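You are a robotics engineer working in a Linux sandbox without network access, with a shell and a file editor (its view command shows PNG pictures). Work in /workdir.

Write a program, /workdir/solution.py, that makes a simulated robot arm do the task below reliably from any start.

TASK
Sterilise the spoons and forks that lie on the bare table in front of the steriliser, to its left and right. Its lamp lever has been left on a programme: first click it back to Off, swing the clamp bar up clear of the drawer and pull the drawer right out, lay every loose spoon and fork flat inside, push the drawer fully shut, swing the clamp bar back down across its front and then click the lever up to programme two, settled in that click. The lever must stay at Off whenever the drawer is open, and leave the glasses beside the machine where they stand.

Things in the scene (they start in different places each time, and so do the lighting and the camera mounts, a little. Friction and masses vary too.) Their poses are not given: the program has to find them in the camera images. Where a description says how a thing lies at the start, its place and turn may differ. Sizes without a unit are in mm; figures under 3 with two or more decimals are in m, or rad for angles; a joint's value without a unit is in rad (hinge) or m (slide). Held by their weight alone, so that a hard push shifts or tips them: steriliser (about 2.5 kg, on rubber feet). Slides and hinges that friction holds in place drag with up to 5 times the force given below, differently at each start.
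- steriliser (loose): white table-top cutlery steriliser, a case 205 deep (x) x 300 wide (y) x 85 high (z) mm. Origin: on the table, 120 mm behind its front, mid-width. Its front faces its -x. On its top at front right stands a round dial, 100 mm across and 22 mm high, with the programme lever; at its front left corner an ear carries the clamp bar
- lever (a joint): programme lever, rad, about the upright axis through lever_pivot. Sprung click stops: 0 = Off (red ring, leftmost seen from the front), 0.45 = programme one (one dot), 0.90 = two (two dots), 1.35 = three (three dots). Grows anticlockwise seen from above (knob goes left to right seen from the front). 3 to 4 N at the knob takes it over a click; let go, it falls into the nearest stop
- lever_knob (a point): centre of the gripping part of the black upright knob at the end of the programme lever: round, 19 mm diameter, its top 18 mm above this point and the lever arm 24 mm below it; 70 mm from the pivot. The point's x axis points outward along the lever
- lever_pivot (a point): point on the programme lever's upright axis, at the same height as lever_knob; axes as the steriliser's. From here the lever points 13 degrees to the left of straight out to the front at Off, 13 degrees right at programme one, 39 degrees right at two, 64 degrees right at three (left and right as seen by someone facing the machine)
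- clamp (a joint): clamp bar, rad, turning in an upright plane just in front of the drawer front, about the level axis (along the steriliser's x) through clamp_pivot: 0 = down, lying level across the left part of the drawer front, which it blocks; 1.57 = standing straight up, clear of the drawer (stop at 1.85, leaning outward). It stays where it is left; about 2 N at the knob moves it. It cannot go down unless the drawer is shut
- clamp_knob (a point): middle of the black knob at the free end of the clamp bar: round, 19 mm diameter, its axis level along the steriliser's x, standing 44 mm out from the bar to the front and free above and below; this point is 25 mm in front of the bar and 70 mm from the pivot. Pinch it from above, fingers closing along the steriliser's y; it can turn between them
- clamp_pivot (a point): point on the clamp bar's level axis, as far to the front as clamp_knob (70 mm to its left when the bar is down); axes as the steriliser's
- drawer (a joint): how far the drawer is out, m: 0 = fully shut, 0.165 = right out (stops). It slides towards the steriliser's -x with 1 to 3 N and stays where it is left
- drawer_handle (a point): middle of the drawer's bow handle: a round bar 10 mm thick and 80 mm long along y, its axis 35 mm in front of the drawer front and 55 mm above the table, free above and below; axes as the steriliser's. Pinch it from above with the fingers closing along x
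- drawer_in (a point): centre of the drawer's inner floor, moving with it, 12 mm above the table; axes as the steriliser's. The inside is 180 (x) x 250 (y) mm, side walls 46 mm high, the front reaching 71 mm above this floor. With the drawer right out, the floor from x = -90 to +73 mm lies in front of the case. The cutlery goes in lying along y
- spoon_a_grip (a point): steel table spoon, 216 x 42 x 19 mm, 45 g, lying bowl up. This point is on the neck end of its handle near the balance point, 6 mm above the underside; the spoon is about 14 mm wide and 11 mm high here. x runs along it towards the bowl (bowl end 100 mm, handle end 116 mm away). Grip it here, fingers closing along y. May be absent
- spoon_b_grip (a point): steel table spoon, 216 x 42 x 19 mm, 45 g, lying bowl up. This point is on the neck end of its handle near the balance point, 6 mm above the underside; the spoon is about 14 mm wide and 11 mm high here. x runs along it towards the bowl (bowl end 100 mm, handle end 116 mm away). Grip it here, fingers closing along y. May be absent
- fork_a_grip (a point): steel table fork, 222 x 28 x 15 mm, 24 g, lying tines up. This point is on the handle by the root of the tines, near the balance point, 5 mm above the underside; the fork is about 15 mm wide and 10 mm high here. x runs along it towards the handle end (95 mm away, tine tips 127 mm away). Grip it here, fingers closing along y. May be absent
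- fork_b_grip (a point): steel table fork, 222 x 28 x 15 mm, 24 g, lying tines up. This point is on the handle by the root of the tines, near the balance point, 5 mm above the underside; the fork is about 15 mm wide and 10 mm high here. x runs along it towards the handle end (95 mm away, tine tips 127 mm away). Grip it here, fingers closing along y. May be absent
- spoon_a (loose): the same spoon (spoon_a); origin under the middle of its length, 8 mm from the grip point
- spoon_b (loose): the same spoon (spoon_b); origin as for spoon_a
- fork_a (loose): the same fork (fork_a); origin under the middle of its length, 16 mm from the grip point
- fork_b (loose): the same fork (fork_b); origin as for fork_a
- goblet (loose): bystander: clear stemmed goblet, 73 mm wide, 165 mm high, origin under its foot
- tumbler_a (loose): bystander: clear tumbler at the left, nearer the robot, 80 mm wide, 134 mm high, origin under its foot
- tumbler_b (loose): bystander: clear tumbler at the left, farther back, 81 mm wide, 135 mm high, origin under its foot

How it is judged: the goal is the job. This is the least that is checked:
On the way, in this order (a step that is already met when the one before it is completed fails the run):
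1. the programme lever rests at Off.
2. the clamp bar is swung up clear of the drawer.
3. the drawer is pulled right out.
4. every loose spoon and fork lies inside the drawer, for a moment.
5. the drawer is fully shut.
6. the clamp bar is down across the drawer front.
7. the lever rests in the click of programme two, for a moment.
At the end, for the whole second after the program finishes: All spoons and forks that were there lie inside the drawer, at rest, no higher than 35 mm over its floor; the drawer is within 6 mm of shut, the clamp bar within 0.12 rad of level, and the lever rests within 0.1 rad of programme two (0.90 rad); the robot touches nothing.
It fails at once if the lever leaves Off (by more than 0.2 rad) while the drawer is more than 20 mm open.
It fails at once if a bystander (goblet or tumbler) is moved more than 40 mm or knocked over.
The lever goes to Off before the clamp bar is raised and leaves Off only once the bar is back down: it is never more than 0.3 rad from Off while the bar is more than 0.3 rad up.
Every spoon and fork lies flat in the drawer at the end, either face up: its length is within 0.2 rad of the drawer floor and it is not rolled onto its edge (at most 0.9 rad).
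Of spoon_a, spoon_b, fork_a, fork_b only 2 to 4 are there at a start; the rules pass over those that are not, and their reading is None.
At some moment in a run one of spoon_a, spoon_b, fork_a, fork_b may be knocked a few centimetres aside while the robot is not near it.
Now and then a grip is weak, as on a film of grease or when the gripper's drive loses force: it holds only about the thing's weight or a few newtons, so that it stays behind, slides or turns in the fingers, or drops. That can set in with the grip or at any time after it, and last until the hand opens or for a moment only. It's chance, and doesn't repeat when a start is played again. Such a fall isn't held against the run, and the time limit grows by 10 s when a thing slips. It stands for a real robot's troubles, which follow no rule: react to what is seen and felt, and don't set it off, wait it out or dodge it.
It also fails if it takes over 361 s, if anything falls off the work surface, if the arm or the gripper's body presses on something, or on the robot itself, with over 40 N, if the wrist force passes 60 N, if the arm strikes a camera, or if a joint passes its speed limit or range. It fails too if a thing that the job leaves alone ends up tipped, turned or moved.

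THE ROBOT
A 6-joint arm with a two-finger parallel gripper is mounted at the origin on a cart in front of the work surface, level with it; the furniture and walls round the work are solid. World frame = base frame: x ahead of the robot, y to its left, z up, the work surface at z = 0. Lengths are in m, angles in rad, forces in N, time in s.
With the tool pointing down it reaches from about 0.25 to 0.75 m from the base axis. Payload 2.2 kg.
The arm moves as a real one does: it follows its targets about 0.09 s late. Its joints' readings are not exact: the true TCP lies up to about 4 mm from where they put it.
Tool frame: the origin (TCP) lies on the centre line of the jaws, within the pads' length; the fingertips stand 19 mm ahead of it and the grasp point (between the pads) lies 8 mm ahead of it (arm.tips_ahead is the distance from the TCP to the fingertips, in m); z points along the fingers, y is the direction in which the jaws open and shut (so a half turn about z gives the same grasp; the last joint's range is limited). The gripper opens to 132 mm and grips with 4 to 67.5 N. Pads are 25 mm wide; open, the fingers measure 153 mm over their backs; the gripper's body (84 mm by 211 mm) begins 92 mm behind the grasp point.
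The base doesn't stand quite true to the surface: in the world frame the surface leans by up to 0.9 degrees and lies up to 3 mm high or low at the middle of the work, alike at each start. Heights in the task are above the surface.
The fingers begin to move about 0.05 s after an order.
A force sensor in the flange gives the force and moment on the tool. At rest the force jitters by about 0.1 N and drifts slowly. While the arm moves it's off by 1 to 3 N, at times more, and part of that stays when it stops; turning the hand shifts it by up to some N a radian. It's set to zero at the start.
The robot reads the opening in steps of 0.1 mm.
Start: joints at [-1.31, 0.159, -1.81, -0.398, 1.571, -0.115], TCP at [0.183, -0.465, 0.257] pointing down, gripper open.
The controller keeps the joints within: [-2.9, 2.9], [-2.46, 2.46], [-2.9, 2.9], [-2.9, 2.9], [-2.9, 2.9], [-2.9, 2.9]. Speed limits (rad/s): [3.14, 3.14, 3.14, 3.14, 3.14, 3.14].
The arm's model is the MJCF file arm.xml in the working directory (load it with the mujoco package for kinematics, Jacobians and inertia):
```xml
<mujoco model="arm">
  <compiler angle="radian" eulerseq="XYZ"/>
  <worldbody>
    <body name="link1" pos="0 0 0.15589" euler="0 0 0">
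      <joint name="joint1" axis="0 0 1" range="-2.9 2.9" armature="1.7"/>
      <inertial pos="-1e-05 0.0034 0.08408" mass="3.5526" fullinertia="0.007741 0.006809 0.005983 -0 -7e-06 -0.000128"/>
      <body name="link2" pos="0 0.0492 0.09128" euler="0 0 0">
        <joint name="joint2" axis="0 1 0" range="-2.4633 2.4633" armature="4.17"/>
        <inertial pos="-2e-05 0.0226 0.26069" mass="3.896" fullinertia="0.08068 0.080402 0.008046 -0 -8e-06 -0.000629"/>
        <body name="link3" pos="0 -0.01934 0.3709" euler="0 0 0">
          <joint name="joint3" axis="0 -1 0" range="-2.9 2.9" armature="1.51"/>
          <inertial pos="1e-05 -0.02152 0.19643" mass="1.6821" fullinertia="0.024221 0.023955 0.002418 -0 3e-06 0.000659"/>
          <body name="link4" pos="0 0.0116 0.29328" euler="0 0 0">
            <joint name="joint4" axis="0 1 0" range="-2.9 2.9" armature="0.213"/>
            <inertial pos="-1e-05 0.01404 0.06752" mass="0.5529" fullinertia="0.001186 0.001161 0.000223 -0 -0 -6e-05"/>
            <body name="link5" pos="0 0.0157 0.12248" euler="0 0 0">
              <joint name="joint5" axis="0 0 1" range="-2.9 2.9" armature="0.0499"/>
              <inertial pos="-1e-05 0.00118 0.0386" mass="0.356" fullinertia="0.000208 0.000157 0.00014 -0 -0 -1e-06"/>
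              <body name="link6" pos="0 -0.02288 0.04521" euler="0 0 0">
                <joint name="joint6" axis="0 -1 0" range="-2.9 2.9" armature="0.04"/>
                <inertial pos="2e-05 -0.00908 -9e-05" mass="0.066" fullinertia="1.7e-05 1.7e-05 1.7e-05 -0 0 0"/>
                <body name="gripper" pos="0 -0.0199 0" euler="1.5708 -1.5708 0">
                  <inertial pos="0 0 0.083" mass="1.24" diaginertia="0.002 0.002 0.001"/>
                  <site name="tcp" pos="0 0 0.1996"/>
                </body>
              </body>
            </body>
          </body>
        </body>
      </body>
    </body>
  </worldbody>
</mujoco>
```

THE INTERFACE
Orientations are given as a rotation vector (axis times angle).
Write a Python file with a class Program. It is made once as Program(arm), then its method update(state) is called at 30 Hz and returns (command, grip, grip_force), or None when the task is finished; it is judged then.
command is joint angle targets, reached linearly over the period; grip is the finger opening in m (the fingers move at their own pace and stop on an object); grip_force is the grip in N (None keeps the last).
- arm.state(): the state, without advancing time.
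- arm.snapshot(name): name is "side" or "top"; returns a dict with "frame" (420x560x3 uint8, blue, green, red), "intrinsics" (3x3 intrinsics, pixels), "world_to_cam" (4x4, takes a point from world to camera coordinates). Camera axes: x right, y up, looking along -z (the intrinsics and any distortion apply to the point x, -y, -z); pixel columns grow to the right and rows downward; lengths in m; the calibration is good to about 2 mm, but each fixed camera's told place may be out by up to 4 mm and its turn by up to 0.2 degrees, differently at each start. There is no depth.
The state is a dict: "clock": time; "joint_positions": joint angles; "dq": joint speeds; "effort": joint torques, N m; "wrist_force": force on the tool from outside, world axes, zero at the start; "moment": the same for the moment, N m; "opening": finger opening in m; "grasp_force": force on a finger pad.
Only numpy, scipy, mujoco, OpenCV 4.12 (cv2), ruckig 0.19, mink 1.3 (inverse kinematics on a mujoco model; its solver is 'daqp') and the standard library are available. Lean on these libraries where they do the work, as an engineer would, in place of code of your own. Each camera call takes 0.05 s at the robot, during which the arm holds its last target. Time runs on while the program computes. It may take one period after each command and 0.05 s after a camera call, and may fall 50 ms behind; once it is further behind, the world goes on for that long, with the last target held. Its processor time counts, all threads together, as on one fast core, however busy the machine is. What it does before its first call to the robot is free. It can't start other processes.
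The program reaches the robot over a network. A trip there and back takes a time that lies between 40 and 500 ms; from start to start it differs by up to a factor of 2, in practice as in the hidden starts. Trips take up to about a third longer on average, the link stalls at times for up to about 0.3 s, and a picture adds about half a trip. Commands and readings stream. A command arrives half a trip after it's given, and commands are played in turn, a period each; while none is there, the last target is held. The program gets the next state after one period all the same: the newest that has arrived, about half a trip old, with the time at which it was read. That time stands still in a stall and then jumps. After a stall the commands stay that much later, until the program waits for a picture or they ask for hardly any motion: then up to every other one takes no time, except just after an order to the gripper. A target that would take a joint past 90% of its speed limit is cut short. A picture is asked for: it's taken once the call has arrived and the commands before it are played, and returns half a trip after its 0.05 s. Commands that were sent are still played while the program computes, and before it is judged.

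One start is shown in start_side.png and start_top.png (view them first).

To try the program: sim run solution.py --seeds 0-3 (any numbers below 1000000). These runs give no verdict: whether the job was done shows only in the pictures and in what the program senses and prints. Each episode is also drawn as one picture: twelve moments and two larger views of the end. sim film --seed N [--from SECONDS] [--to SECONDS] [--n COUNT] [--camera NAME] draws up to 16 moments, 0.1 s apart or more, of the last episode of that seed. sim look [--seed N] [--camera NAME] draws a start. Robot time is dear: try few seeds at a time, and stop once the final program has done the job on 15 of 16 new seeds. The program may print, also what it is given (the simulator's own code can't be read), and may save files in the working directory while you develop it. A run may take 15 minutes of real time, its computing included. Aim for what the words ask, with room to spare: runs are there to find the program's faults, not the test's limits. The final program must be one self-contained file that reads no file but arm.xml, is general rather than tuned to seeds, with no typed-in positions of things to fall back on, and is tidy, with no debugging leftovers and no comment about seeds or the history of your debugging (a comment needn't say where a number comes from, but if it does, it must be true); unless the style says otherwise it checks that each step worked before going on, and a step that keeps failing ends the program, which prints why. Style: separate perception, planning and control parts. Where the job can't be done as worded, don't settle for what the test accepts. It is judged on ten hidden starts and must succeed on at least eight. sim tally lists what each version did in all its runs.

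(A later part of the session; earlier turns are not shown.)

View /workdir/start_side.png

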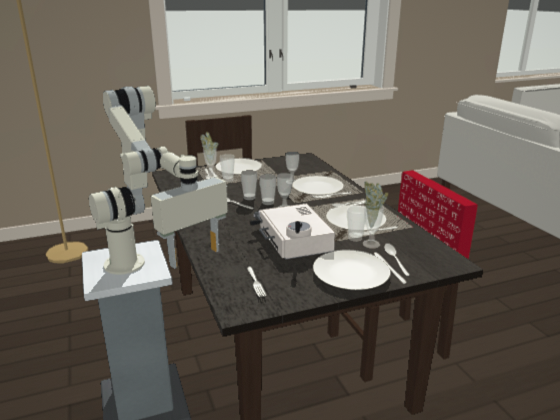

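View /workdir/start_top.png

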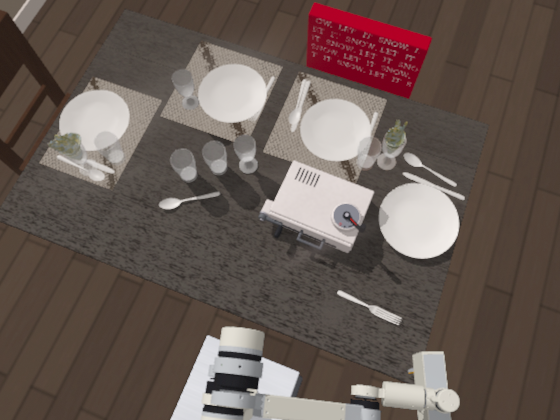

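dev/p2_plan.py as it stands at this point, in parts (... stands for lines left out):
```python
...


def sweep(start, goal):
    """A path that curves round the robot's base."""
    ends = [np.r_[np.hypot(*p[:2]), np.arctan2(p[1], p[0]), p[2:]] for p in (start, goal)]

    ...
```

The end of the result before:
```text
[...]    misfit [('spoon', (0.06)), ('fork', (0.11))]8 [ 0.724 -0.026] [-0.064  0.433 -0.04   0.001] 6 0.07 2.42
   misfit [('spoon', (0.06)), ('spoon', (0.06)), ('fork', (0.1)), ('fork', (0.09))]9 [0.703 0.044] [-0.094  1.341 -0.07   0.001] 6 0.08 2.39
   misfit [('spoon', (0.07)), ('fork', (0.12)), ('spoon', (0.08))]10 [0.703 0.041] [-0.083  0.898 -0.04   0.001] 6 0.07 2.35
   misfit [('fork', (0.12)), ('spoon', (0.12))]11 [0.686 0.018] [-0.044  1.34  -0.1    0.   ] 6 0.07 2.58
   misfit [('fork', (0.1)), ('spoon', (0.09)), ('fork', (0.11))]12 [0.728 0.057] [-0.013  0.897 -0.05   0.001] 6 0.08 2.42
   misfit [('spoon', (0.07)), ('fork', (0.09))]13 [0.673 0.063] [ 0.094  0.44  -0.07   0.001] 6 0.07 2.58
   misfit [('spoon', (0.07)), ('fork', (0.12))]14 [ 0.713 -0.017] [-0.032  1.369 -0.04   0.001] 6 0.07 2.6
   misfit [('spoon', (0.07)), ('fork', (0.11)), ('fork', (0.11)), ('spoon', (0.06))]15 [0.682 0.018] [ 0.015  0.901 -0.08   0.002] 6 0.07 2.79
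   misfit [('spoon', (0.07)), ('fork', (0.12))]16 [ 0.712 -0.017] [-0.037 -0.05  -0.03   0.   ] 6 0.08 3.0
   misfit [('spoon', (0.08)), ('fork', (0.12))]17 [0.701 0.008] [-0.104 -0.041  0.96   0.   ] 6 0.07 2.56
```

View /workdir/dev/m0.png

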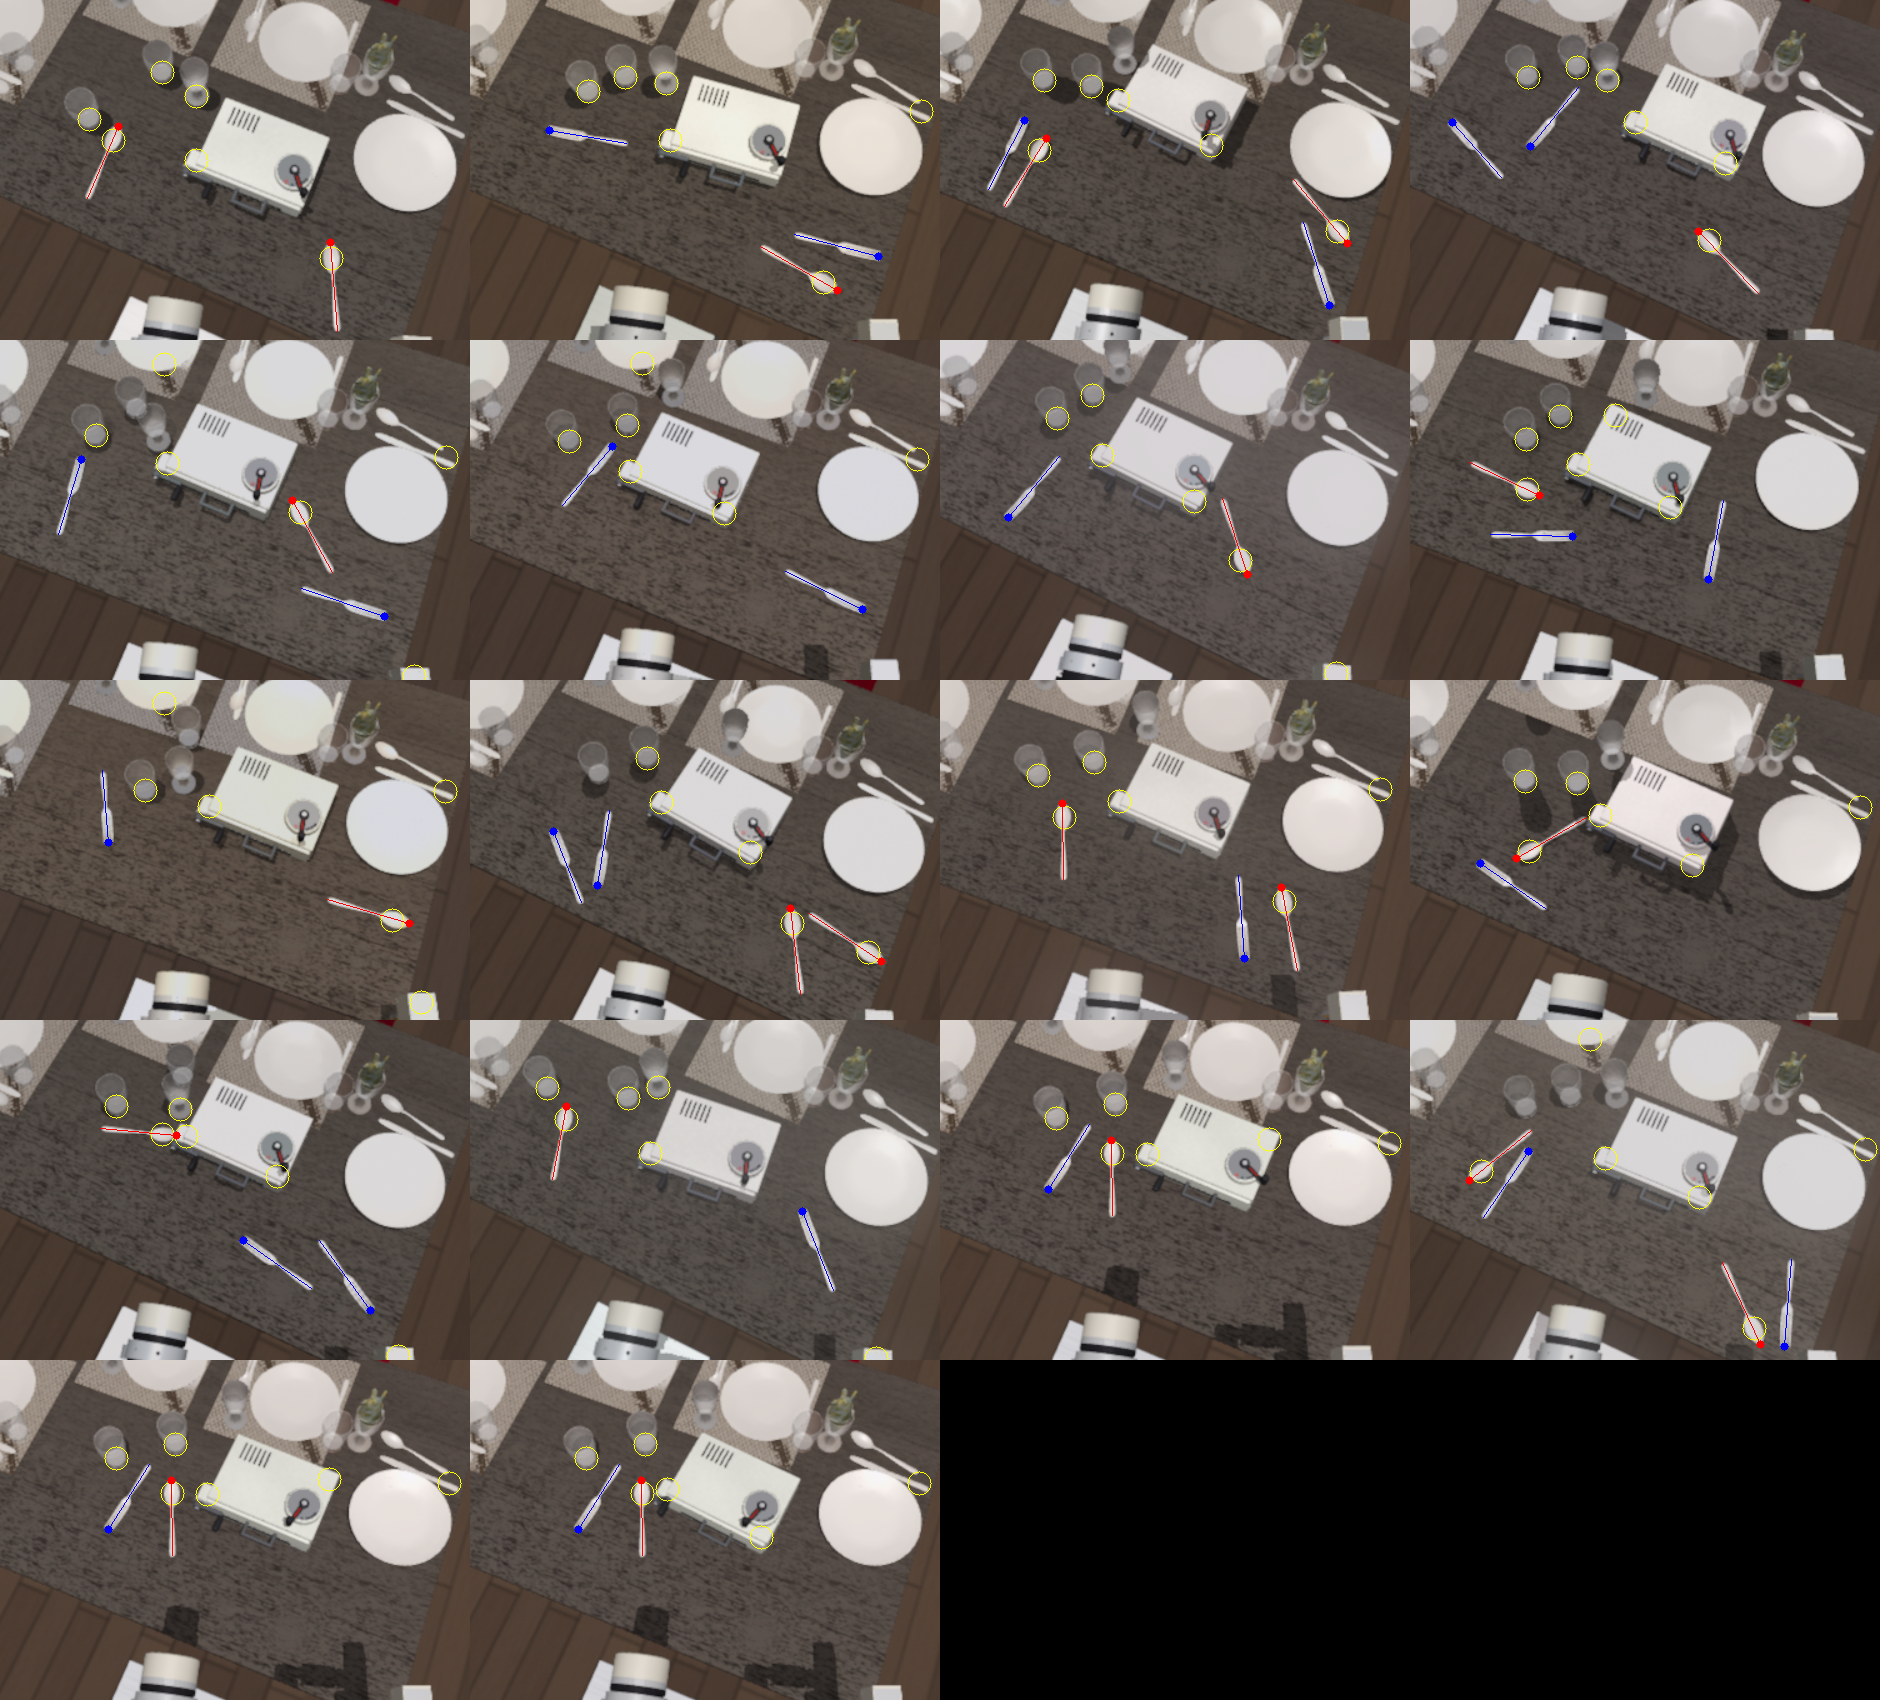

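```bash
cd /workdir/dev; python - <<'E'
s=open('p0_head.py').read()
s=s.replace("np.array([-0.165, -0.015, 0.055])","np.array([-0.166, -0.015, 0.055])").replace("= -0.130, 0.083","= -0.131, 0.083")
s=s.replace("GRASP_DEPTH = 0.011                  # grasp point behind the fingertips\n","")
open('p0_head.py','w').write(s)
s=open('p1_perc.py').read()
s=s.replace('''def find_glasses(view, table_z):
    """Places of the glasses: each foot is a disc brighter than what lies all round it."""
    step = 0.003
    plane = grid(np.arange(0.25, 0.92, step), np.arange(-0.65, 0.7, step), table_z + 0.008)
    image = view.sample(plane)
''','''def find_glasses(view, machine):
    """Places of the glasses: each foot is a grey disc, brighter than what lies round it."""
    step = 0.003
    plane = grid(np.arange(0.25, 0.92, step), np.arange(-0.65, 0.7, step),
                 machine.frame.origin[2] + 0.008)
    white = (view.grey > 0.88 * case_brightness(view, machine.frame)) | machine_mask(view, machine)
    white = cv2.dilate(white.astype(np.uint8), np.ones((3, 3), np.uint8)) > 0
    image = view.sample(plane, np.where(white, np.percentile(view.sample(plane), 30), view.grey))
''')
s=s.replace("peaks(score, 6, 18) if score[i, j] > 14]","peaks(score, 8, 18) if score[i, j] > 14]")
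s=s.replace('''    white = np.median(view.sample(frame.to_world(grid([-0.05, 0.0], [0.0, 0.05, 0.1], CASE_TOP))))
    bright = np.flatnonzero(profile > 0.8 * white)''','''    bright = np.flatnonzero(profile > 0.8 * case_brightness(view, frame))''')
s=s.replace('''def read_drawer''','''def case_brightness(view, frame):
    return np.median(view.sample(frame.to_world(grid([-0.08, -0.04, 0], [0, 0.05, 0.1], CASE_TOP))))


def read_drawer''')
s=s.replace('''        yaw = PIECE_LABELS[which[i, j]][1]
        fits += [fit_flat_piece(view, brightness, known, Piece(kind, plane[i, j], yaw + turn))
                 for kind in KINDS for turn in (0, np.pi)]
    return distinct([fit for fit in fits if fit[1] < 0.2])''','''        kind, yaw = PIECE_LABELS[which[i, j]]
        guess = Piece(kind, plane[i, j], yaw)
        if any(overlap(guess, piece) > 0.5 and misfit < 0.14 for piece, misfit in fits):
            continue
        fits += [fit_flat_piece(view, brightness, known, Piece(kind, plane[i, j], yaw + turn))
                 for kind in KINDS for turn in (0, np.pi)]
    return distinct([fit for fit in fits if fit[1] < 0.2])''')
s=s.replace('''        spine = piece.points(np.linspace(-0.1, 0.1, 21))[:, :2]
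        if all(np.mean(cdist(spine, other.outline()[:, :2]).min(axis=1) < 0.006) < 0.5
               for other in pieces):''','''        if all(overlap(piece, other) < 0.5 for other in pieces):''')
s=s.replace('''def distinct''','''def overlap(piece, other):
    """The share of a piece's length that lies on the other, seen from above."""
    spine = piece.points(np.linspace(-0.1, 0.1, 21))[:, :2]
    return np.mean(cdist(spine, other.outline()[:, :2]).min(axis=1) < 0.005)


def distinct''')
open('p1_perc.py','w').write(s)
E
cat > p2_plan.py <<'E'
# ======================================================================================
# Planning
# ======================================================================================

TRAVEL_Z = 0.195                     # fingertips pass over everything at this height
WRIST_RANGE = 2.6                    # of the hand's yaw about the bearing of the arm
PICK_OPENINGS = (0.036, 0.026)
RELEASE_OPENING = 0.022
SLOT_RANGE = (-0.252, -0.154)        # x at which pieces are laid in the open drawer


def at_height(pose, z):
    return np.r_[pose[:2], z, pose[3:]]


def straight(start, goal):
    start, goal = np.array(start), np.array(goal)
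    return lambda s: start + s * (goal - start)


def sweep(start, goal):
    """A path that curves round the robot's base."""
    ends = [np.r_[np.hypot(*p[:2]), np.arctan2(p[1], p[0]), p[2:]] for p in (start, goal)]

    def path(s):
        radius, bearing, *rest = ends[0] + s * (ends[1] - ends[0])
        return np.r_[radius * heading(bearing)[:2], rest]
    return path


def within_reach(pose):
    """The pose with its yaw in the wrist's range, or None if the arm cannot take it."""
    bearing = np.arctan2(pose[1], pose[0])
    twist = wrap(pose[3] - bearing)
    wrist = pose[:3] - 0.22 * hand_rotation(pose)[:, 2]
    if abs(twist) > WRIST_RANGE or not 0.27 < np.hypot(*wrist[:2]) < 0.74:
        return None
    return np.r_[pose[:3], bearing + twist, pose[4]]


def obstacle_points(machine, glasses):
    """Points that cover the upper surfaces of the steriliser and the sides of the glasses."""
    clouds = []
    for low, high in machine_boxes(machine)[:-1]:
        xs, ys = (np.linspace(a, b, int((b - a) / 0.012) + 2) for a, b in zip(low[:2], high[:2]))
        clouds.append(machine.frame.to_world(grid(xs, ys, high[2]).reshape(-1, 3)))
    ring = GLASS_RADIUS * np.array([heading(a) for a in np.arange(0, 2 * np.pi, np.pi / 12)])
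    clouds += [glass + ring + [0, 0, z] for glass in glasses
               for z in np.linspace(0.02, GLASS_HEIGHT, 8)]
    return np.vstack(clouds)


def box_distance(points, low, high):
    excess = np.maximum(low - points, points - high)
    outside = np.linalg.norm(np.maximum(excess, 0), axis=1)
    return np.min(outside + np.minimum(excess.max(axis=1), 0), initial=1.0)


def hand_clearance(pose, opening, points):
    """Least distance from the fingers, the body and its camera bracket to the points."""
    points = points[abs(points[:, :2] - pose[:2]).max(axis=1) < 0.2]
    local = (points - pose[:3]) @ hand_rotation(pose)
    local[:, 1] = abs(local[:, 1])
    boxes = (((-PAD_WIDTH / 2, 0, -0.3), (PAD_WIDTH / 2, opening / 2 + FINGER_THICKNESS, 0)),
             ((-BODY_SIZE[0] / 2, -1, -0.3), (BODY_SIZE[0] / 2, BODY_SIZE[1] / 2, -BODY_START)),
             ((-0.062, -1, -0.3), (0, 0.045, -0.095)))
    return min(box_distance(local, np.array(low), np.array(high)) for low, high in boxes)


def descent_clearance(pose, opening, points):
    return min(hand_clearance(at_height(pose, pose[2] + lift), opening, points)
               for lift in ((0.0, 0.04, 0.08) if pose[4] else (0.0,)))


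def shortfall(clearance, wanted):
    """Cost of having less room than wanted; steep once there is hardly any."""
    return max(0.0, 1 - clearance / wanted) * 6 + max(0.0, 0.004 - clearance) * 4000


@dataclass
class Grasp:
    """Where along a piece the hand takes it, which way round, and leaning how far."""
    along: float
    turn: float
    lean: float

    def pose(self, piece, z):
        return within_reach(np.r_[piece.points(self.along)[:2], z, piece.yaw + self.turn,
                                  self.lean])


@dataclass
class Transfer:
    piece: Piece
    grasp: Grasp
    opening: float
    pick: np.ndarray
    place: np.ndarray
    laid: Piece
    cost: float


def grasp_options(piece, others, obstacles, table):
    """(cost, grasp, pose, opening) for the ways to take a piece, best first."""
    neighbours = np.vstack([np.empty((0, 3))] + [other.outline() for other in others])
    options = []
    for offset, turn, lean in product((0, -0.012, -0.025, -0.04, -0.055, -0.07, 0.012),
                                      (0.0, np.pi), (0.0, -0.2, 0.2, -0.4, 0.4)):
        grasp = Grasp(piece.kind.grip + offset, turn, lean)
        pose = grasp.pose(piece, table.height(piece.centre))
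        if pose is None:
            continue
        cost = (abs(offset) * 60 + abs(lean) * 9
                + shortfall(descent_clearance(pose, PICK_OPENINGS[0], obstacles), 0.018))
        beside, opening = min(
            (shortfall(hand_clearance(pose, opening, neighbours), 0.008) / 2 + rank, opening)
            for rank, opening in enumerate(PICK_OPENINGS))
        options.append((cost + beside, grasp, pose, opening))
    return sorted(options, key=lambda option: option[0])


def laying_options(kind, machine, laid, count):
    """(cost, piece) for the ways to lay a piece across the drawer, leaving room for `count`."""
    taken = np.vstack([np.empty((0, 3))] + [other.outline() for other in laid])
    slots = np.linspace(*SLOT_RANGE, 4) if count > 3 else np.linspace(-0.243, -0.163, count)
    options = []
    for x, yaw in product(np.r_[slots, np.linspace(*SLOT_RANGE, 10)], (-np.pi / 2, np.pi / 2)):
        centre = [x + DRAWER_TRAVEL - machine.drawer, 0.0, DRAWER_FLOOR + PIECE_MID_HEIGHT]
        piece = Piece(kind, machine.frame.to_world(centre), machine.frame.yaw + yaw)
        gap = cdist(piece.outline()[:, :2], taken[:, :2]).min(initial=1.0)
        options.append((max(0.0, 1 - gap / 0.012) * 4 + abs(slots - x).min() * 100 - 2 * x, piece))
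    return sorted(options, key=lambda option: option[0]), taken


def plan_transfer(piece, others, laid, machine, obstacles, table):
    """The cheapest way to take this piece and lay it in the drawer, or None."""
    layings, taken = laying_options(piece.kind, machine, laid, 1 + len(others) + len(laid))
    floor, best = machine.frame.origin[2] + DRAWER_FLOOR, None
    for grasp_cost, grasp, pick, opening in grasp_options(piece, others + laid, obstacles, table):
        for laying_cost, target in layings:
            cost = grasp_cost + laying_cost
            if best and cost >= best.cost:
                break
            place = grasp.pose(target, floor)
            if place is None:
                continue
            cost += (shortfall(descent_clearance(place, RELEASE_OPENING, obstacles), 0.009)
                     + shortfall(hand_clearance(place, RELEASE_OPENING, taken), 0.005) / 2)
            if best is None or cost < best.cost:
                best = Transfer(piece, grasp, opening, pick, place, target, cost)
    return best


def plan_carry(transfer, machine, obstacles):
    """Waypoints from above the pick to above the drawer, as low as they safely can be."""
    pick, place = transfer.pick, transfer.place
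    load = (transfer.piece.outline() - pick[:3]) @ hand_rotation(pick)
    low, high = load.min(axis=0), load.max(axis=0)

    def clear(pose):
        local = (obstacles - pose[:3]) @ hand_rotation(pose)
        return min(box_distance(local, low, high), hand_clearance(pose, 0.015, obstacles)) > 0.022

    ahead = max(machine.frame.to_local(pick[:3])[0] - machine.frame.to_local(place[:3])[0], 0.0)
    backed = np.r_[pick[:3] - ahead * heading(machine.frame.yaw), pick[3:]]
    for z, stops in product((0.11, 0.135, 0.165), ([pick, place], [pick, backed, place])):
        route = [at_height(stop, z) for stop in stops]
        poses = [straight(a, b)(s) for a, b in zip(route, route[1:]) for s in np.linspace(0, 1, 20)]
        if all(within_reach(pose) is not None and clear(pose) for pose in poses):
            return route
    return [at_height(stop, TRAVEL_Z) for stop in (pick, place)]


E
python - <<'E'
s=open('p3_ctrl.py').read()
s=s.replace('''    def set_jaws(self, opening, force):
        self.opening, self.grip_force = opening, force

    def jaws(self, opening, force):''','''    def travel(self, goal):
        """Goes over the top of everything to a pose at travel height or above."""
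        if self.target[2] < TRAVEL_Z - 0.001:
            yield from self.rise_to(TRAVEL_Z)
        yield from self.follow(sweep(self.target, at_height(goal, max(goal[2], TRAVEL_Z))), 0.55)

    def approach(self, goal, speed=0.15):
        """Travels above the goal, comes to rest there and goes straight down."""
        yield from self.travel(goal)
        yield from self.settle(0.2)
        yield from self.line(goal, speed)

    def lead_in(self, direction):
        """Arrives at the target moving in this direction, to take up the joints' friction."""
        goal = self.target.copy()
        for pose in (goal - np.r_[direction, 0, 0], goal):
            yield from self.line(pose, 0.05, ramp=0.1)
            yield from self.settle(0.45)

    def set_jaws(self, opening, force=None):
        self.opening, self.grip_force = opening, force or self.grip_force

    def jaws(self, opening, force=None):''')
s=s.replace("def feel_down(self, z, lead=0.001,","def feel_down(self, z, lead=0.0012,")
open('p3_ctrl.py','w').write(s)
E
cat > p4_task.py <<'E'
# ======================================================================================
# Task
# ======================================================================================

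class Program:
    ATTEMPTS = 4

    def __init__(self, arm):
        self.arm = arm
        self.robot = Robot(arm)
        self.lookout = self.robot.target.copy()    # the start pose hides none of the work
        self.table = Table()
        self.shift = np.zeros(3)
        self.case_z = 0.0
        self.machine = self.top = self.side = None
        self.steps = self.run()

    def update(self, state):
        self.robot.observe(state)
        try:
            return next(self.steps, None)
        except Failure as failure:
            print(f"Stopped: {failure}.")
            return None

    def run(self):
        yield from self.look()
        yield from self.calibrate()
        clamp_rest = self.machine.clamp
        yield from self.achieve("turn the lever to Off", lambda _: self.turn_lever(LEVER_OFF),
                                lambda m: abs(m.lever - LEVER_OFF) < 0.12)
        yield from self.achieve("raise the clamp bar", lambda n: self.swing_clamp(CLAMP_UP, n),
                                lambda m: m.clamp > CLAMP_UP - 0.12)
        yield from self.achieve("open the drawer", lambda _: self.slide_drawer(DRAWER_TRAVEL),
                                lambda m: m.drawer > DRAWER_TRAVEL - 0.004)
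        yield from self.load_cutlery()
        yield from self.achieve("shut the drawer", lambda _: self.slide_drawer(0.0),
                                lambda m: m.drawer < 0.003)
        yield from self.achieve("lower the clamp bar", lambda n: self.swing_clamp(CLAMP_DOWN, n),
                                lambda m: m.clamp < clamp_rest + 0.06)
        yield from self.achieve("select programme two", lambda _: self.turn_lever(LEVER_TWO),
                                lambda m: abs(m.lever - LEVER_TWO) < 0.08)
        print("Done: the cutlery is loaded and programme two is selected.")

    def achieve(self, step, action, done):
        """Repeats an action until the cameras show that it has worked."""
        for attempt in range(self.ATTEMPTS):
            yield from action(attempt)
            yield from self.look()
            if done(self.machine):
                return
            print(f"Attempt {attempt + 1} to {step} fell short.")
        raise Failure(f"could not {step} in {self.ATTEMPTS} attempts")

    def look(self):
        """Takes the arm out of the way and reads the steriliser."""
        yield from self.robot.travel(self.lookout)
        yield from self.robot.settle(0.2)
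        self.pictures = [self.arm.snapshot(name) for name in ("top", "side")]
        self.interpret()

    def interpret(self):
        self.top, self.side = (View(picture, self.shift) for picture in self.pictures)
        self.machine = read_machine(self.top, self.side, self.case_z)

    # ---- calibration by touch ----

    def calibrate(self):
        """Ties the camera to the arm: feels the top of the case, then the sides of the dial."""
        robot = self.robot
        robot.set_jaws(0.02)
        spot = self.machine.hand_pose([-0.07, 0.03, CASE_TOP + 0.012], 0.0)
        yield from robot.approach(spot)
        top = yield from robot.feel_down(CASE_TOP - 0.02)
        if top is None:
            raise Failure("the top of the steriliser is not where the camera shows it")
        self.case_z = top - CASE_TOP
        self.table.add(np.r_[spot[:2], self.case_z])
        self.interpret()
        robot.set_jaws(MAX_OPENING, 4.0)
        for side in (-1, 1):
            yaw = self.machine.lever - LEVER_STRAIGHT + side * np.pi / 4
            self.shift = self.shift + (yield from self.feel_dial(yaw))
            self.interpret()

    def feel_dial(self, yaw):
        """Closes the jaws lightly on the dial; returns its offset along them."""
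        robot = self.robot
        pose = self.machine.hand_pose([*DIAL_CENTRE, CASE_TOP + 0.009], yaw)
        across = heading(pose[3] + np.pi / 2)
        yield from robot.approach(at_height(pose, pose[2] + 0.018))
        yield from robot.settle(0.2)
        rest = robot.force
        if (yield from robot.line(pose, 0.02, lambda: robot.force[2] - rest[2] > 8, ramp=0.15)):
            yield from robot.rise_to(TRAVEL_Z)
            raise Failure("the fingers do not pass the dial")
        yield from robot.settle()
        rest = yield from robot.mean_force()
        for opening in np.arange(MAX_OPENING, DIAL_DIAMETER - 0.005, -0.0015):
            robot.set_jaws(opening)
            yield robot.command()
        opening = yield from robot.jaws(DIAL_DIAMETER - 0.008)
        push = ((yield from robot.mean_force()) - rest) @ across
        slack = max(opening + 0.001 - DIAL_DIAMETER, 0.0)
        offset = (robot.pose - pose)[:3] @ across + np.sign(push) * slack / 2
        yield from robot.jaws(MAX_OPENING)
        if opening < DIAL_DIAMETER - 0.005:
            raise Failure("the dial is not between the fingers")
        return offset * across

    # ---- the steriliser's controls ----

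    def turn_lever(self, goal):
        """Leads the knob round between the fingers, loosely so that it can fall into its click."""
        robot, machine = self.robot, self.machine
        start = machine.lever

        def pose(s):
            angle = start + s * (goal - start)
            return machine.hand_pose(lever_knob(angle) - [0, 0, 0.009], angle - LEVER_STRAIGHT)

        robot.set_jaws(0.044, 20.0)
        yield from robot.approach(pose(0))
        yield from robot.jaws(KNOB_DIAMETER + 0.003)
        yield from robot.follow(pose, 0.05)
        yield from robot.settle()
        yield from robot.jaws(0.044)

    def swing_clamp(self, goal, attempt):
        """Swings the bar, giving way to any force that is not along the knob's arc.

        The steriliser slides under little more than the bar's drag, so the pinch is light,
        and the hand follows the knob as it rolls along the pad. High on the arc one finger
        pushes alone.
        """
        robot, machine = self.robot, self.machine
        angle = float(np.clip(machine.clamp, CLAMP_DOWN, CLAMP_UP))
        raising = goal > CLAMP_DOWN
        sense, end = (1, goal + 0.08) if raising else (-1, goal - 0.14)
        depth = 0.027 if raising else 0.020          # of the knob between the pads
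        give = np.zeros(2)                           # along the knob's axis, and along the bar

        def radial():
            return (clamp_knob(angle) - CLAMP_PIVOT) / ARM_LENGTH

        def pose():
            return machine.hand_pose(clamp_knob(angle) + [give[0], 0, -depth] + give[1] * radial(), 0)

        robot.set_jaws(0.044, 8.0 + 5.0 * attempt)
        yield from robot.approach(pose())
        yield from robot.lead_in(sense * 0.002 * np.array([0, 1, 1 if angle < 1 else 0]))
        rest = yield from robot.mean_force()
        held = yield from robot.jaws(0.012)
        step = 0.015 * PERIOD / ARM_LENGTH
        while sense * (end - angle) > 0 and robot.state["opening"] > 0.014:
            pinching = angle < 1.0
            robot.set_jaws(0.012 if pinching else held + 0.0015)
            force = (robot.force - rest) @ machine.frame.rotation
            self.log.append(('clamp',angle,force,give.copy(),machine.frame.to_local(robot.pose[:3]),robot.state['opening']))
            if not raising and angle < 0.1 and force[2] > 16:
                break
            give = np.clip(give + 0.0004 * PERIOD * np.array([force[0], force @ radial()]),
                           [-0.006, -0.012], [0.006, 0.012])
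            angle += sense * step
            depth += (1 if pinching and not raising else -1) * KNOB_DIAMETER / 2 * step
            robot.aim(pose())
            yield from robot.wait(PERIOD)
        yield from robot.settle()
        yield from robot.jaws(0.044)

    def slide_drawer(self, goal):
        """Moves the drawer against one of its stops, the handle loose between the fingers."""
        robot, machine = self.robot, self.machine
        sense = 1 if goal > 0 else -1
        forward = -sense * heading(machine.frame.yaw)

        def pose(travel):
            return machine.hand_pose(HANDLE + [-travel, 0.015, -0.013], -np.pi / 2)

        robot.set_jaws(0.028, 30.0)
        yield from robot.approach(pose(machine.drawer), speed=0.12)
        yield from robot.lead_in(0.002 * forward)
        rest = yield from robot.mean_force()
        yield from robot.jaws(HANDLE_DIAMETER + 0.001)

        def drag():
            self.log.append(('drawer',(robot.force - rest) @ machine.frame.rotation,machine.frame.to_local(robot.pose[:3]),robot.state['opening']))
            return (rest - robot.force) @ forward

        def arrived():
            return (robot.pose - pose(goal))[:3] @ forward > 0.0015 or drag() > 30

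        jammed = False
        if sense * (goal - machine.drawer) > 0.008:
            jammed = yield from robot.line(pose(goal - sense * 0.006), 0.06, lambda: drag() > 30)
        if not jammed:
            yield from robot.line(pose(goal + sense * 0.010), 0.006, arrived, ramp=0.1)
        yield from robot.line(robot.target - np.r_[0.003 * forward, 0, 0], 0.03, ramp=0.1)
        yield from robot.jaws(0.026)

    # ---- the cutlery ----

    def load_cutlery(self):
        glasses = find_glasses(self.top, self.machine)
        laid = []
        for _ in range(8):
            loose = find_table_pieces(self.top, self.machine, self.table)
            if not loose:
                return
            obstacles = obstacle_points(self.machine, glasses)
            plans = [plan_transfer(piece, [p for p in loose if p is not piece], laid, self.machine,
                                   obstacles, self.table) for piece in loose]
            transfer = min(filter(None, plans), key=lambda plan: plan.cost)
            print(transfer.piece.kind.name,transfer.grasp,transfer.cost,transfer.opening,self.machine.frame.to_local(transfer.laid.centre))
            if (yield from self.pick(transfer)):
                if (yield from self.lay(transfer, plan_carry(transfer, self.machine, obstacles))):
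                    laid.append(transfer.laid)
            yield from self.look()

    def pick(self, transfer):
        """Feels for the table either side of the piece, then pinches it just above that."""
        robot = self.robot
        corner = PAD_WIDTH / 2 * abs(np.sin(transfer.grasp.lean))
        expected = transfer.pick[2] + corner
        robot.set_jaws(transfer.opening, 30.0)
        yield from robot.approach(at_height(transfer.pick, expected + 0.022), speed=0.25)
        contact = yield from robot.feel_down(expected - 0.012)
        print(' contact',contact,expected)
        if contact is None or contact > expected + 0.007:
            return False
        self.table.add(np.r_[transfer.pick[:2], contact - corner])
        yield from robot.settle(0.2)
        yield from robot.line(at_height(transfer.pick, contact + 0.001), 0.01, ramp=0.1)
        yield from robot.settle()
        held = yield from robot.jaws(0.0)
        print(' held',held,robot.pose-robot.target)
        return held > 0.003

    def lay(self, transfer, route):
        robot = self.robot
        print(' route',len(route),route[0][2])

        def lost():
            return robot.state["opening"] < 0.003

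        for pose in route:
            if (yield from robot.line(pose, 0.25, lost)):
                return False
        yield from robot.settle(0.2)
        floor = transfer.place[2] + PAD_WIDTH / 2 * abs(np.sin(transfer.grasp.lean))
        yield from robot.line(at_height(transfer.place, floor + 0.012), 0.1)
        contact = yield from robot.feel_down(floor - 0.008)
        print(' floor',contact,floor,robot.state['opening'])
        yield from robot.jaws(RELEASE_OPENING)
        return True
E
cat > dbg.py <<'E'


import pickle
_P=Program
class Program(_P):
    def __init__(s,arm):
        np.set_printoptions(precision=4,suppress=True,linewidth=200)
        s.log=[];s.pics=[];s.fl=[];super().__init__(arm)
    def interpret(s):
        s.pics.append((s.pictures,s.shift.copy(),s.case_z,s.table.plane.copy(),s.robot.state['clock']))
        super().interpret();m=s.machine
        print(f"t={s.robot.state['clock']:.1f}",m.frame.origin,np.array([m.frame.yaw,m.lever,m.clamp,m.drawer]),s.shift[:2])
    def update(s,st):
        s.fl.append((st['clock'],st['wrist_force'],st['opening'],st['grasp_force'],s.robot.target.copy()))
        try: c=super().update(st)
        except Exception:
            import traceback;traceback.print_exc();c=None
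        if c is None:
            i=0
            while os.path.exists(f'/workdir/dev/r{i}.pkl'): i+=1
            pickle.dump((s.log,s.pics,s.fl),open(f'/workdir/dev/r{i}.pkl','wb'));print('saved',i)
        return c
E
cat > b.sh <<'E'
cd /workdir/dev; cat p0_head.py p1_perc.py p2_plan.py p3_ctrl.py p4_task.py > lib.py; cat lib.py dbg.py > ../exp.py
E
sh b.sh; python - <<'E'
s=open('tp.py').read()
s=s.replace("find_glasses(top,0)","find_glasses(top,m)").replace("    im=cv2","""    m.lever=0;m.clamp=1.57;m.drawer=.165;ob=obstacle_points(m,G);laid=[];Q=list(P)
    while Q:
        t3=time.time();T=min([plan_transfer(p,[o for o in Q if o is not p],laid,m,ob,Table()) for p in Q],key=lambda t:t.cost);R=plan_carry(T,m,ob);Q.remove(T.piece);laid.append(T.laid)
        print('      ',T.piece.kind.name,np.array([T.grasp.along-T.piece.kind.grip,T.grasp.lean,T.cost,T.opening,descent_clearance(T.pick,.036,ob),descent_clearance(T.place,.022,ob),m.frame.to_local(T.laid.centre)[0],T.laid.yaw,T.place[3],len(R),R[0][2],time.time()-t3]))
    im=cv2""")
open('tp.py','w').write(s)
E
python tp.py 0 16 | sed 's/np.float64//g'
```

View /workdir/dev/m0.png

```text
   misfit [('spoon', (0.08)), ('spoon', (0.07))]0 [ 0.639 -0.007] [ 0.014  0.9   -0.02   0.001] 8 0.09 2.12
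       spoon [ 0.     0.     0.326  0.036  0.046  0.011 -0.163  1.585  1.585  2.     0.11   0.189]
       spoon [-0.012  0.     1.206  0.036  0.024  0.022 -0.243 -1.556 -1.556  2.     0.165  0.161]
   misfit [('fork', (0.13)), ('spoon', (0.09)), ('fork', (0.12))]1 [ 0.675 -0.004] [ 0.098  0.893 -0.07   0.001] 8 0.08 0.91
       spoon [ 0.     0.     0.326  0.036  0.049  0.011 -0.163  1.669  1.669  2.     0.195  0.427]
       fork [ 0.     0.     1.091  0.036  0.016  0.022 -0.243 -1.473 -1.473  2.     0.195  0.211]
       fork [-0.025 -0.2    6.068  0.036  0.018  0.02  -0.208 -1.473 -1.473  2.     0.195  0.235]
   misfit [('spoon', (0.07)), ('fork', (0.11)), ('fork', (0.11)), ('spoon', (0.08))]2 [0.746 0.087] [-0.094  0.468 -0.04   0.   ] 8 0.07 1.48
       spoon [ 0.     0.     0.308  0.036  1.     0.011 -0.154  1.477  1.477  2.     0.195  0.436]
       spoon [ 0.     0.     0.439  0.036  0.064  0.019 -0.219 -1.665 -1.665  2.     0.11   0.279]
       fork [ 0.     0.     3.075  0.036  0.123  0.013 -0.252  1.477  1.477  2.     0.11   0.171]
       fork [ 0.     0.     3.846  0.036  1.     0.019 -0.187 -1.665 -1.665  2.     0.165  0.138]
   misfit [('spoon', (0.07)), ('fork', (0.1)), ('fork', (0.13))]3 [ 0.743 -0.045] [-0.018  0.894 -0.04  -0.   ] 8 0.07 1.5
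       spoon [ 0.     0.     0.326  0.036  0.041  0.011 -0.163  1.552  1.552  2.     0.11   0.241]
       fork [ 0.012  0.2    3.006  0.036  0.025  0.014 -0.243 -1.589 -1.589  2.     0.195  0.214]
       fork [ 0.012  0.    44.324  0.036 -0.005  0.007 -0.203 -1.589 -1.589  2.     0.195  0.102]
   misfit [('spoon', (0.06)), ('fork', (0.09)), ('fork', (0.1))]4 [0.701 0.08 ] [-0.058  0.429 -0.03  -0.001] 8 0.08 0.93
       spoon [ 0.     0.     0.326  0.036  0.047  0.011 -0.163  1.513  1.513  2.     0.195  0.317]
       fork [ 0.     0.     0.486  0.036  1.     0.021 -0.243 -1.629 -1.629  2.     0.11   0.151]
       fork [ 0.     0.     0.641  0.036  0.104  0.019 -0.203 -1.629 -1.629  2.     0.165  0.138]
   misfit [('fork', (0.1)), ('fork', (0.11))]5 [0.663 0.101] [-0.052  0.423 -0.07   0.001] 8 0.07 1.2
       fork [ 0.     0.     0.326  0.036  1.     0.019 -0.163 -1.623 -1.623  2.     0.11   0.182]
       fork [-0.04  -0.2    4.686  0.036  0.02   0.01  -0.243 -1.623 -1.623  2.     0.195  0.169]
   misfit [('spoon', (0.07)), ('fork', (0.11))]6 [0.68  0.104] [-0.027  1.359 -0.05   0.001] 8 0.07 0.73
       spoon [ 0.     0.     0.326  0.036  0.045  0.011 -0.163  1.544  1.544  2.     0.195  0.253]
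       fork [ 0.     0.     0.486  0.036  0.029  0.022 -0.243 -1.598 -1.598  2.     0.165  0.157]
   misfit [('spoon', (0.07)), ('fork', (0.1)), ('fork', (0.11))]7 [0.675 0.064] [-0.089  0.887 -0.06   0.001] 8 0.07 1.2
       fork [ 0.     0.     0.326  0.036  0.03   0.019 -0.163 -1.66  -1.66   2.     0.165  0.334]
       fork [ 0.012 -0.2    2.926  0.036  0.023  0.02  -0.203  1.482 -1.66   2.     0.165  0.217]
       spoon [-0.07   0.2   10.777  0.036  0.006  0.021 -0.243 -1.66   1.482  3.     0.135  0.156]
   misfit [('spoon', (0.06)), ('fork', (0.11))]8 [ 0.724 -0.026] [-0.064  0.433 -0.04   0.   ] 8 0.07 1.39
       spoon [ 0.     0.     0.326  0.036  0.14   0.011 -0.163  1.507  1.507  2.     0.195  0.225]
       fork [ 0.012 -0.4   33.546  0.036 -0.001  0.008 -0.23   1.507 -1.634  2.     0.195  0.108]
   misfit [('spoon', (0.06)), ('fork', (0.09)), ('spoon', (0.06)), ('fork', (0.1))]9 [0.703 0.044] [-0.094  1.341 -0.07   0.   ] 8 0.08 0.97
       spoon [ 0.     0.     0.308  0.036  1.     0.011 -0.154  1.477  1.477  2.     0.195  0.368]
       spoon [ 0.     0.     0.439  0.036  0.179  0.019 -0.219 -1.665 -1.665  2.     0.11   0.193]
       fork [ 0.     0.     3.075  0.036  0.051  0.013 -0.252  1.477  1.477  2.     0.11   0.122]
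       fork [ 0.    -0.2    8.761  0.036  0.01   0.008 -0.187  1.477 -1.665  2.     0.165  0.141]
   misfit [('spoon', (0.08)), ('spoon', (0.07)), ('fork', (0.12))]10 [0.703 0.041] [-0.083  0.898 -0.04  -0.   ] 8 0.07 1.05
       spoon [ 0.     0.     0.326  0.036  1.     0.011 -0.163  1.488  1.488  2.     0.11   0.221]
       fork [ 0.     0.     0.486  0.036  0.029  0.022 -0.243 -1.653 -1.653  2.     0.11   0.146]
       spoon [-0.04   0.     7.97   0.036  0.01   0.03  -0.203 -1.653 -1.653  2.     0.165  0.125]
   misfit [('fork', (0.12)), ('spoon', (0.12))]11 [0.686 0.018] [-0.044  1.34  -0.1   -0.001] 8 0.07 1.19
       spoon [ 0.     0.     0.326  0.036  0.021  0.011 -0.163  1.527 -1.615  2.     0.195  0.266]
       fork [ 0.     0.     0.486  0.036  0.071  0.022 -0.243 -1.615 -1.615  2.     0.165  0.144]
   misfit [('fork', (0.1)), ('spoon', (0.09)), ('fork', (0.11))]12 [0.728 0.057] [-0.013  0.897 -0.05   0.   ] 8 0.08 1.03
       fork [ 0.     0.     0.326  0.036  0.054  0.019 -0.163 -1.584 -1.584  2.     0.195  0.371]
       fork [ 0.     0.     0.406  0.036  1.     0.019 -0.203 -1.584 -1.584  2.     0.11   0.21 ]
       spoon [ 0.012  0.     7.853  0.036  0.004  0.022 -0.243  1.558 -1.584  2.     0.195  0.136]
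   misfit [('spoon', (0.07)), ('fork', (0.09))]13 [0.673 0.063] [ 0.094  0.44  -0.07   0.   ] 8 0.07 0.75
       spoon [ 0.     0.     0.326  0.036  0.072  0.011 -0.163  1.665  1.665  2.     0.165  0.191]
       fork [ 0.     0.     0.486  0.036  1.     0.022 -0.243 -1.477 -1.477  2.     0.11   0.075]
   misfit [('spoon', (0.07)), ('fork', (0.12))]14 [ 0.713 -0.017] [-0.032  1.369 -0.04  -0.   ] 8 0.07 2.34
       fork [ 0.012  0.2    2.916  0.036  0.018  0.02  -0.163  1.539  1.539  2.     0.195  0.25 ]
       spoon [ 0.012  0.4    9.912  0.036  0.006  0.008 -0.243  1.539  1.539  2.     0.195  0.122]
   misfit [('spoon', (0.06)), ('spoon', (0.07)), ('fork', (0.11)), ('fork', (0.11))]15 [0.682 0.018] [ 0.015  0.901 -0.08   0.001] 8 0.07 1.16
       spoon [ 0.     0.     0.308  0.036  0.097  0.011 -0.154  1.586  1.586  2.     0.195  0.422]
       spoon [ 0.     0.     0.439  0.036  0.051  0.019 -0.219 -1.556 -1.556  2.     0.195  0.255]
       fork [ 0.     0.     3.075  0.036  1.     0.012 -0.252  1.586  1.586  2.     0.11   0.146]
       fork [ 0.     0.     3.846  0.036  1.     0.019 -0.187 -1.556 -1.556  2.     0.165  0.13 ]
   misfit [('spoon', (0.07)), ('fork', (0.12))]16 [ 0.712 -0.017] [-0.037 -0.05  -0.03  -0.001] 8 0.08 2.66
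       fork [ 0.012  0.2    2.914  0.036  0.018  0.02  -0.163  1.534  1.534  2.     0.195  0.247]
       spoon [ 0.012  0.4    9.939  0.036  0.006  0.008 -0.243 -1.608 -1.608  2.     0.195  0.124]
   misfit [('spoon', (0.08)), ('fork', (0.12))]17 [0.701 0.008] [-0.104 -0.041  0.96  -0.001] 8 0.08 0.91
       fork [ 0.012  0.2    2.917  0.036  0.018  0.02  -0.163  1.467  1.467  2.     0.195  0.229]
       spoon [-0.07   0.    26.108  0.036  0.     0.022 -0.243 -1.675 -1.675  2.     0.165  0.071]
```

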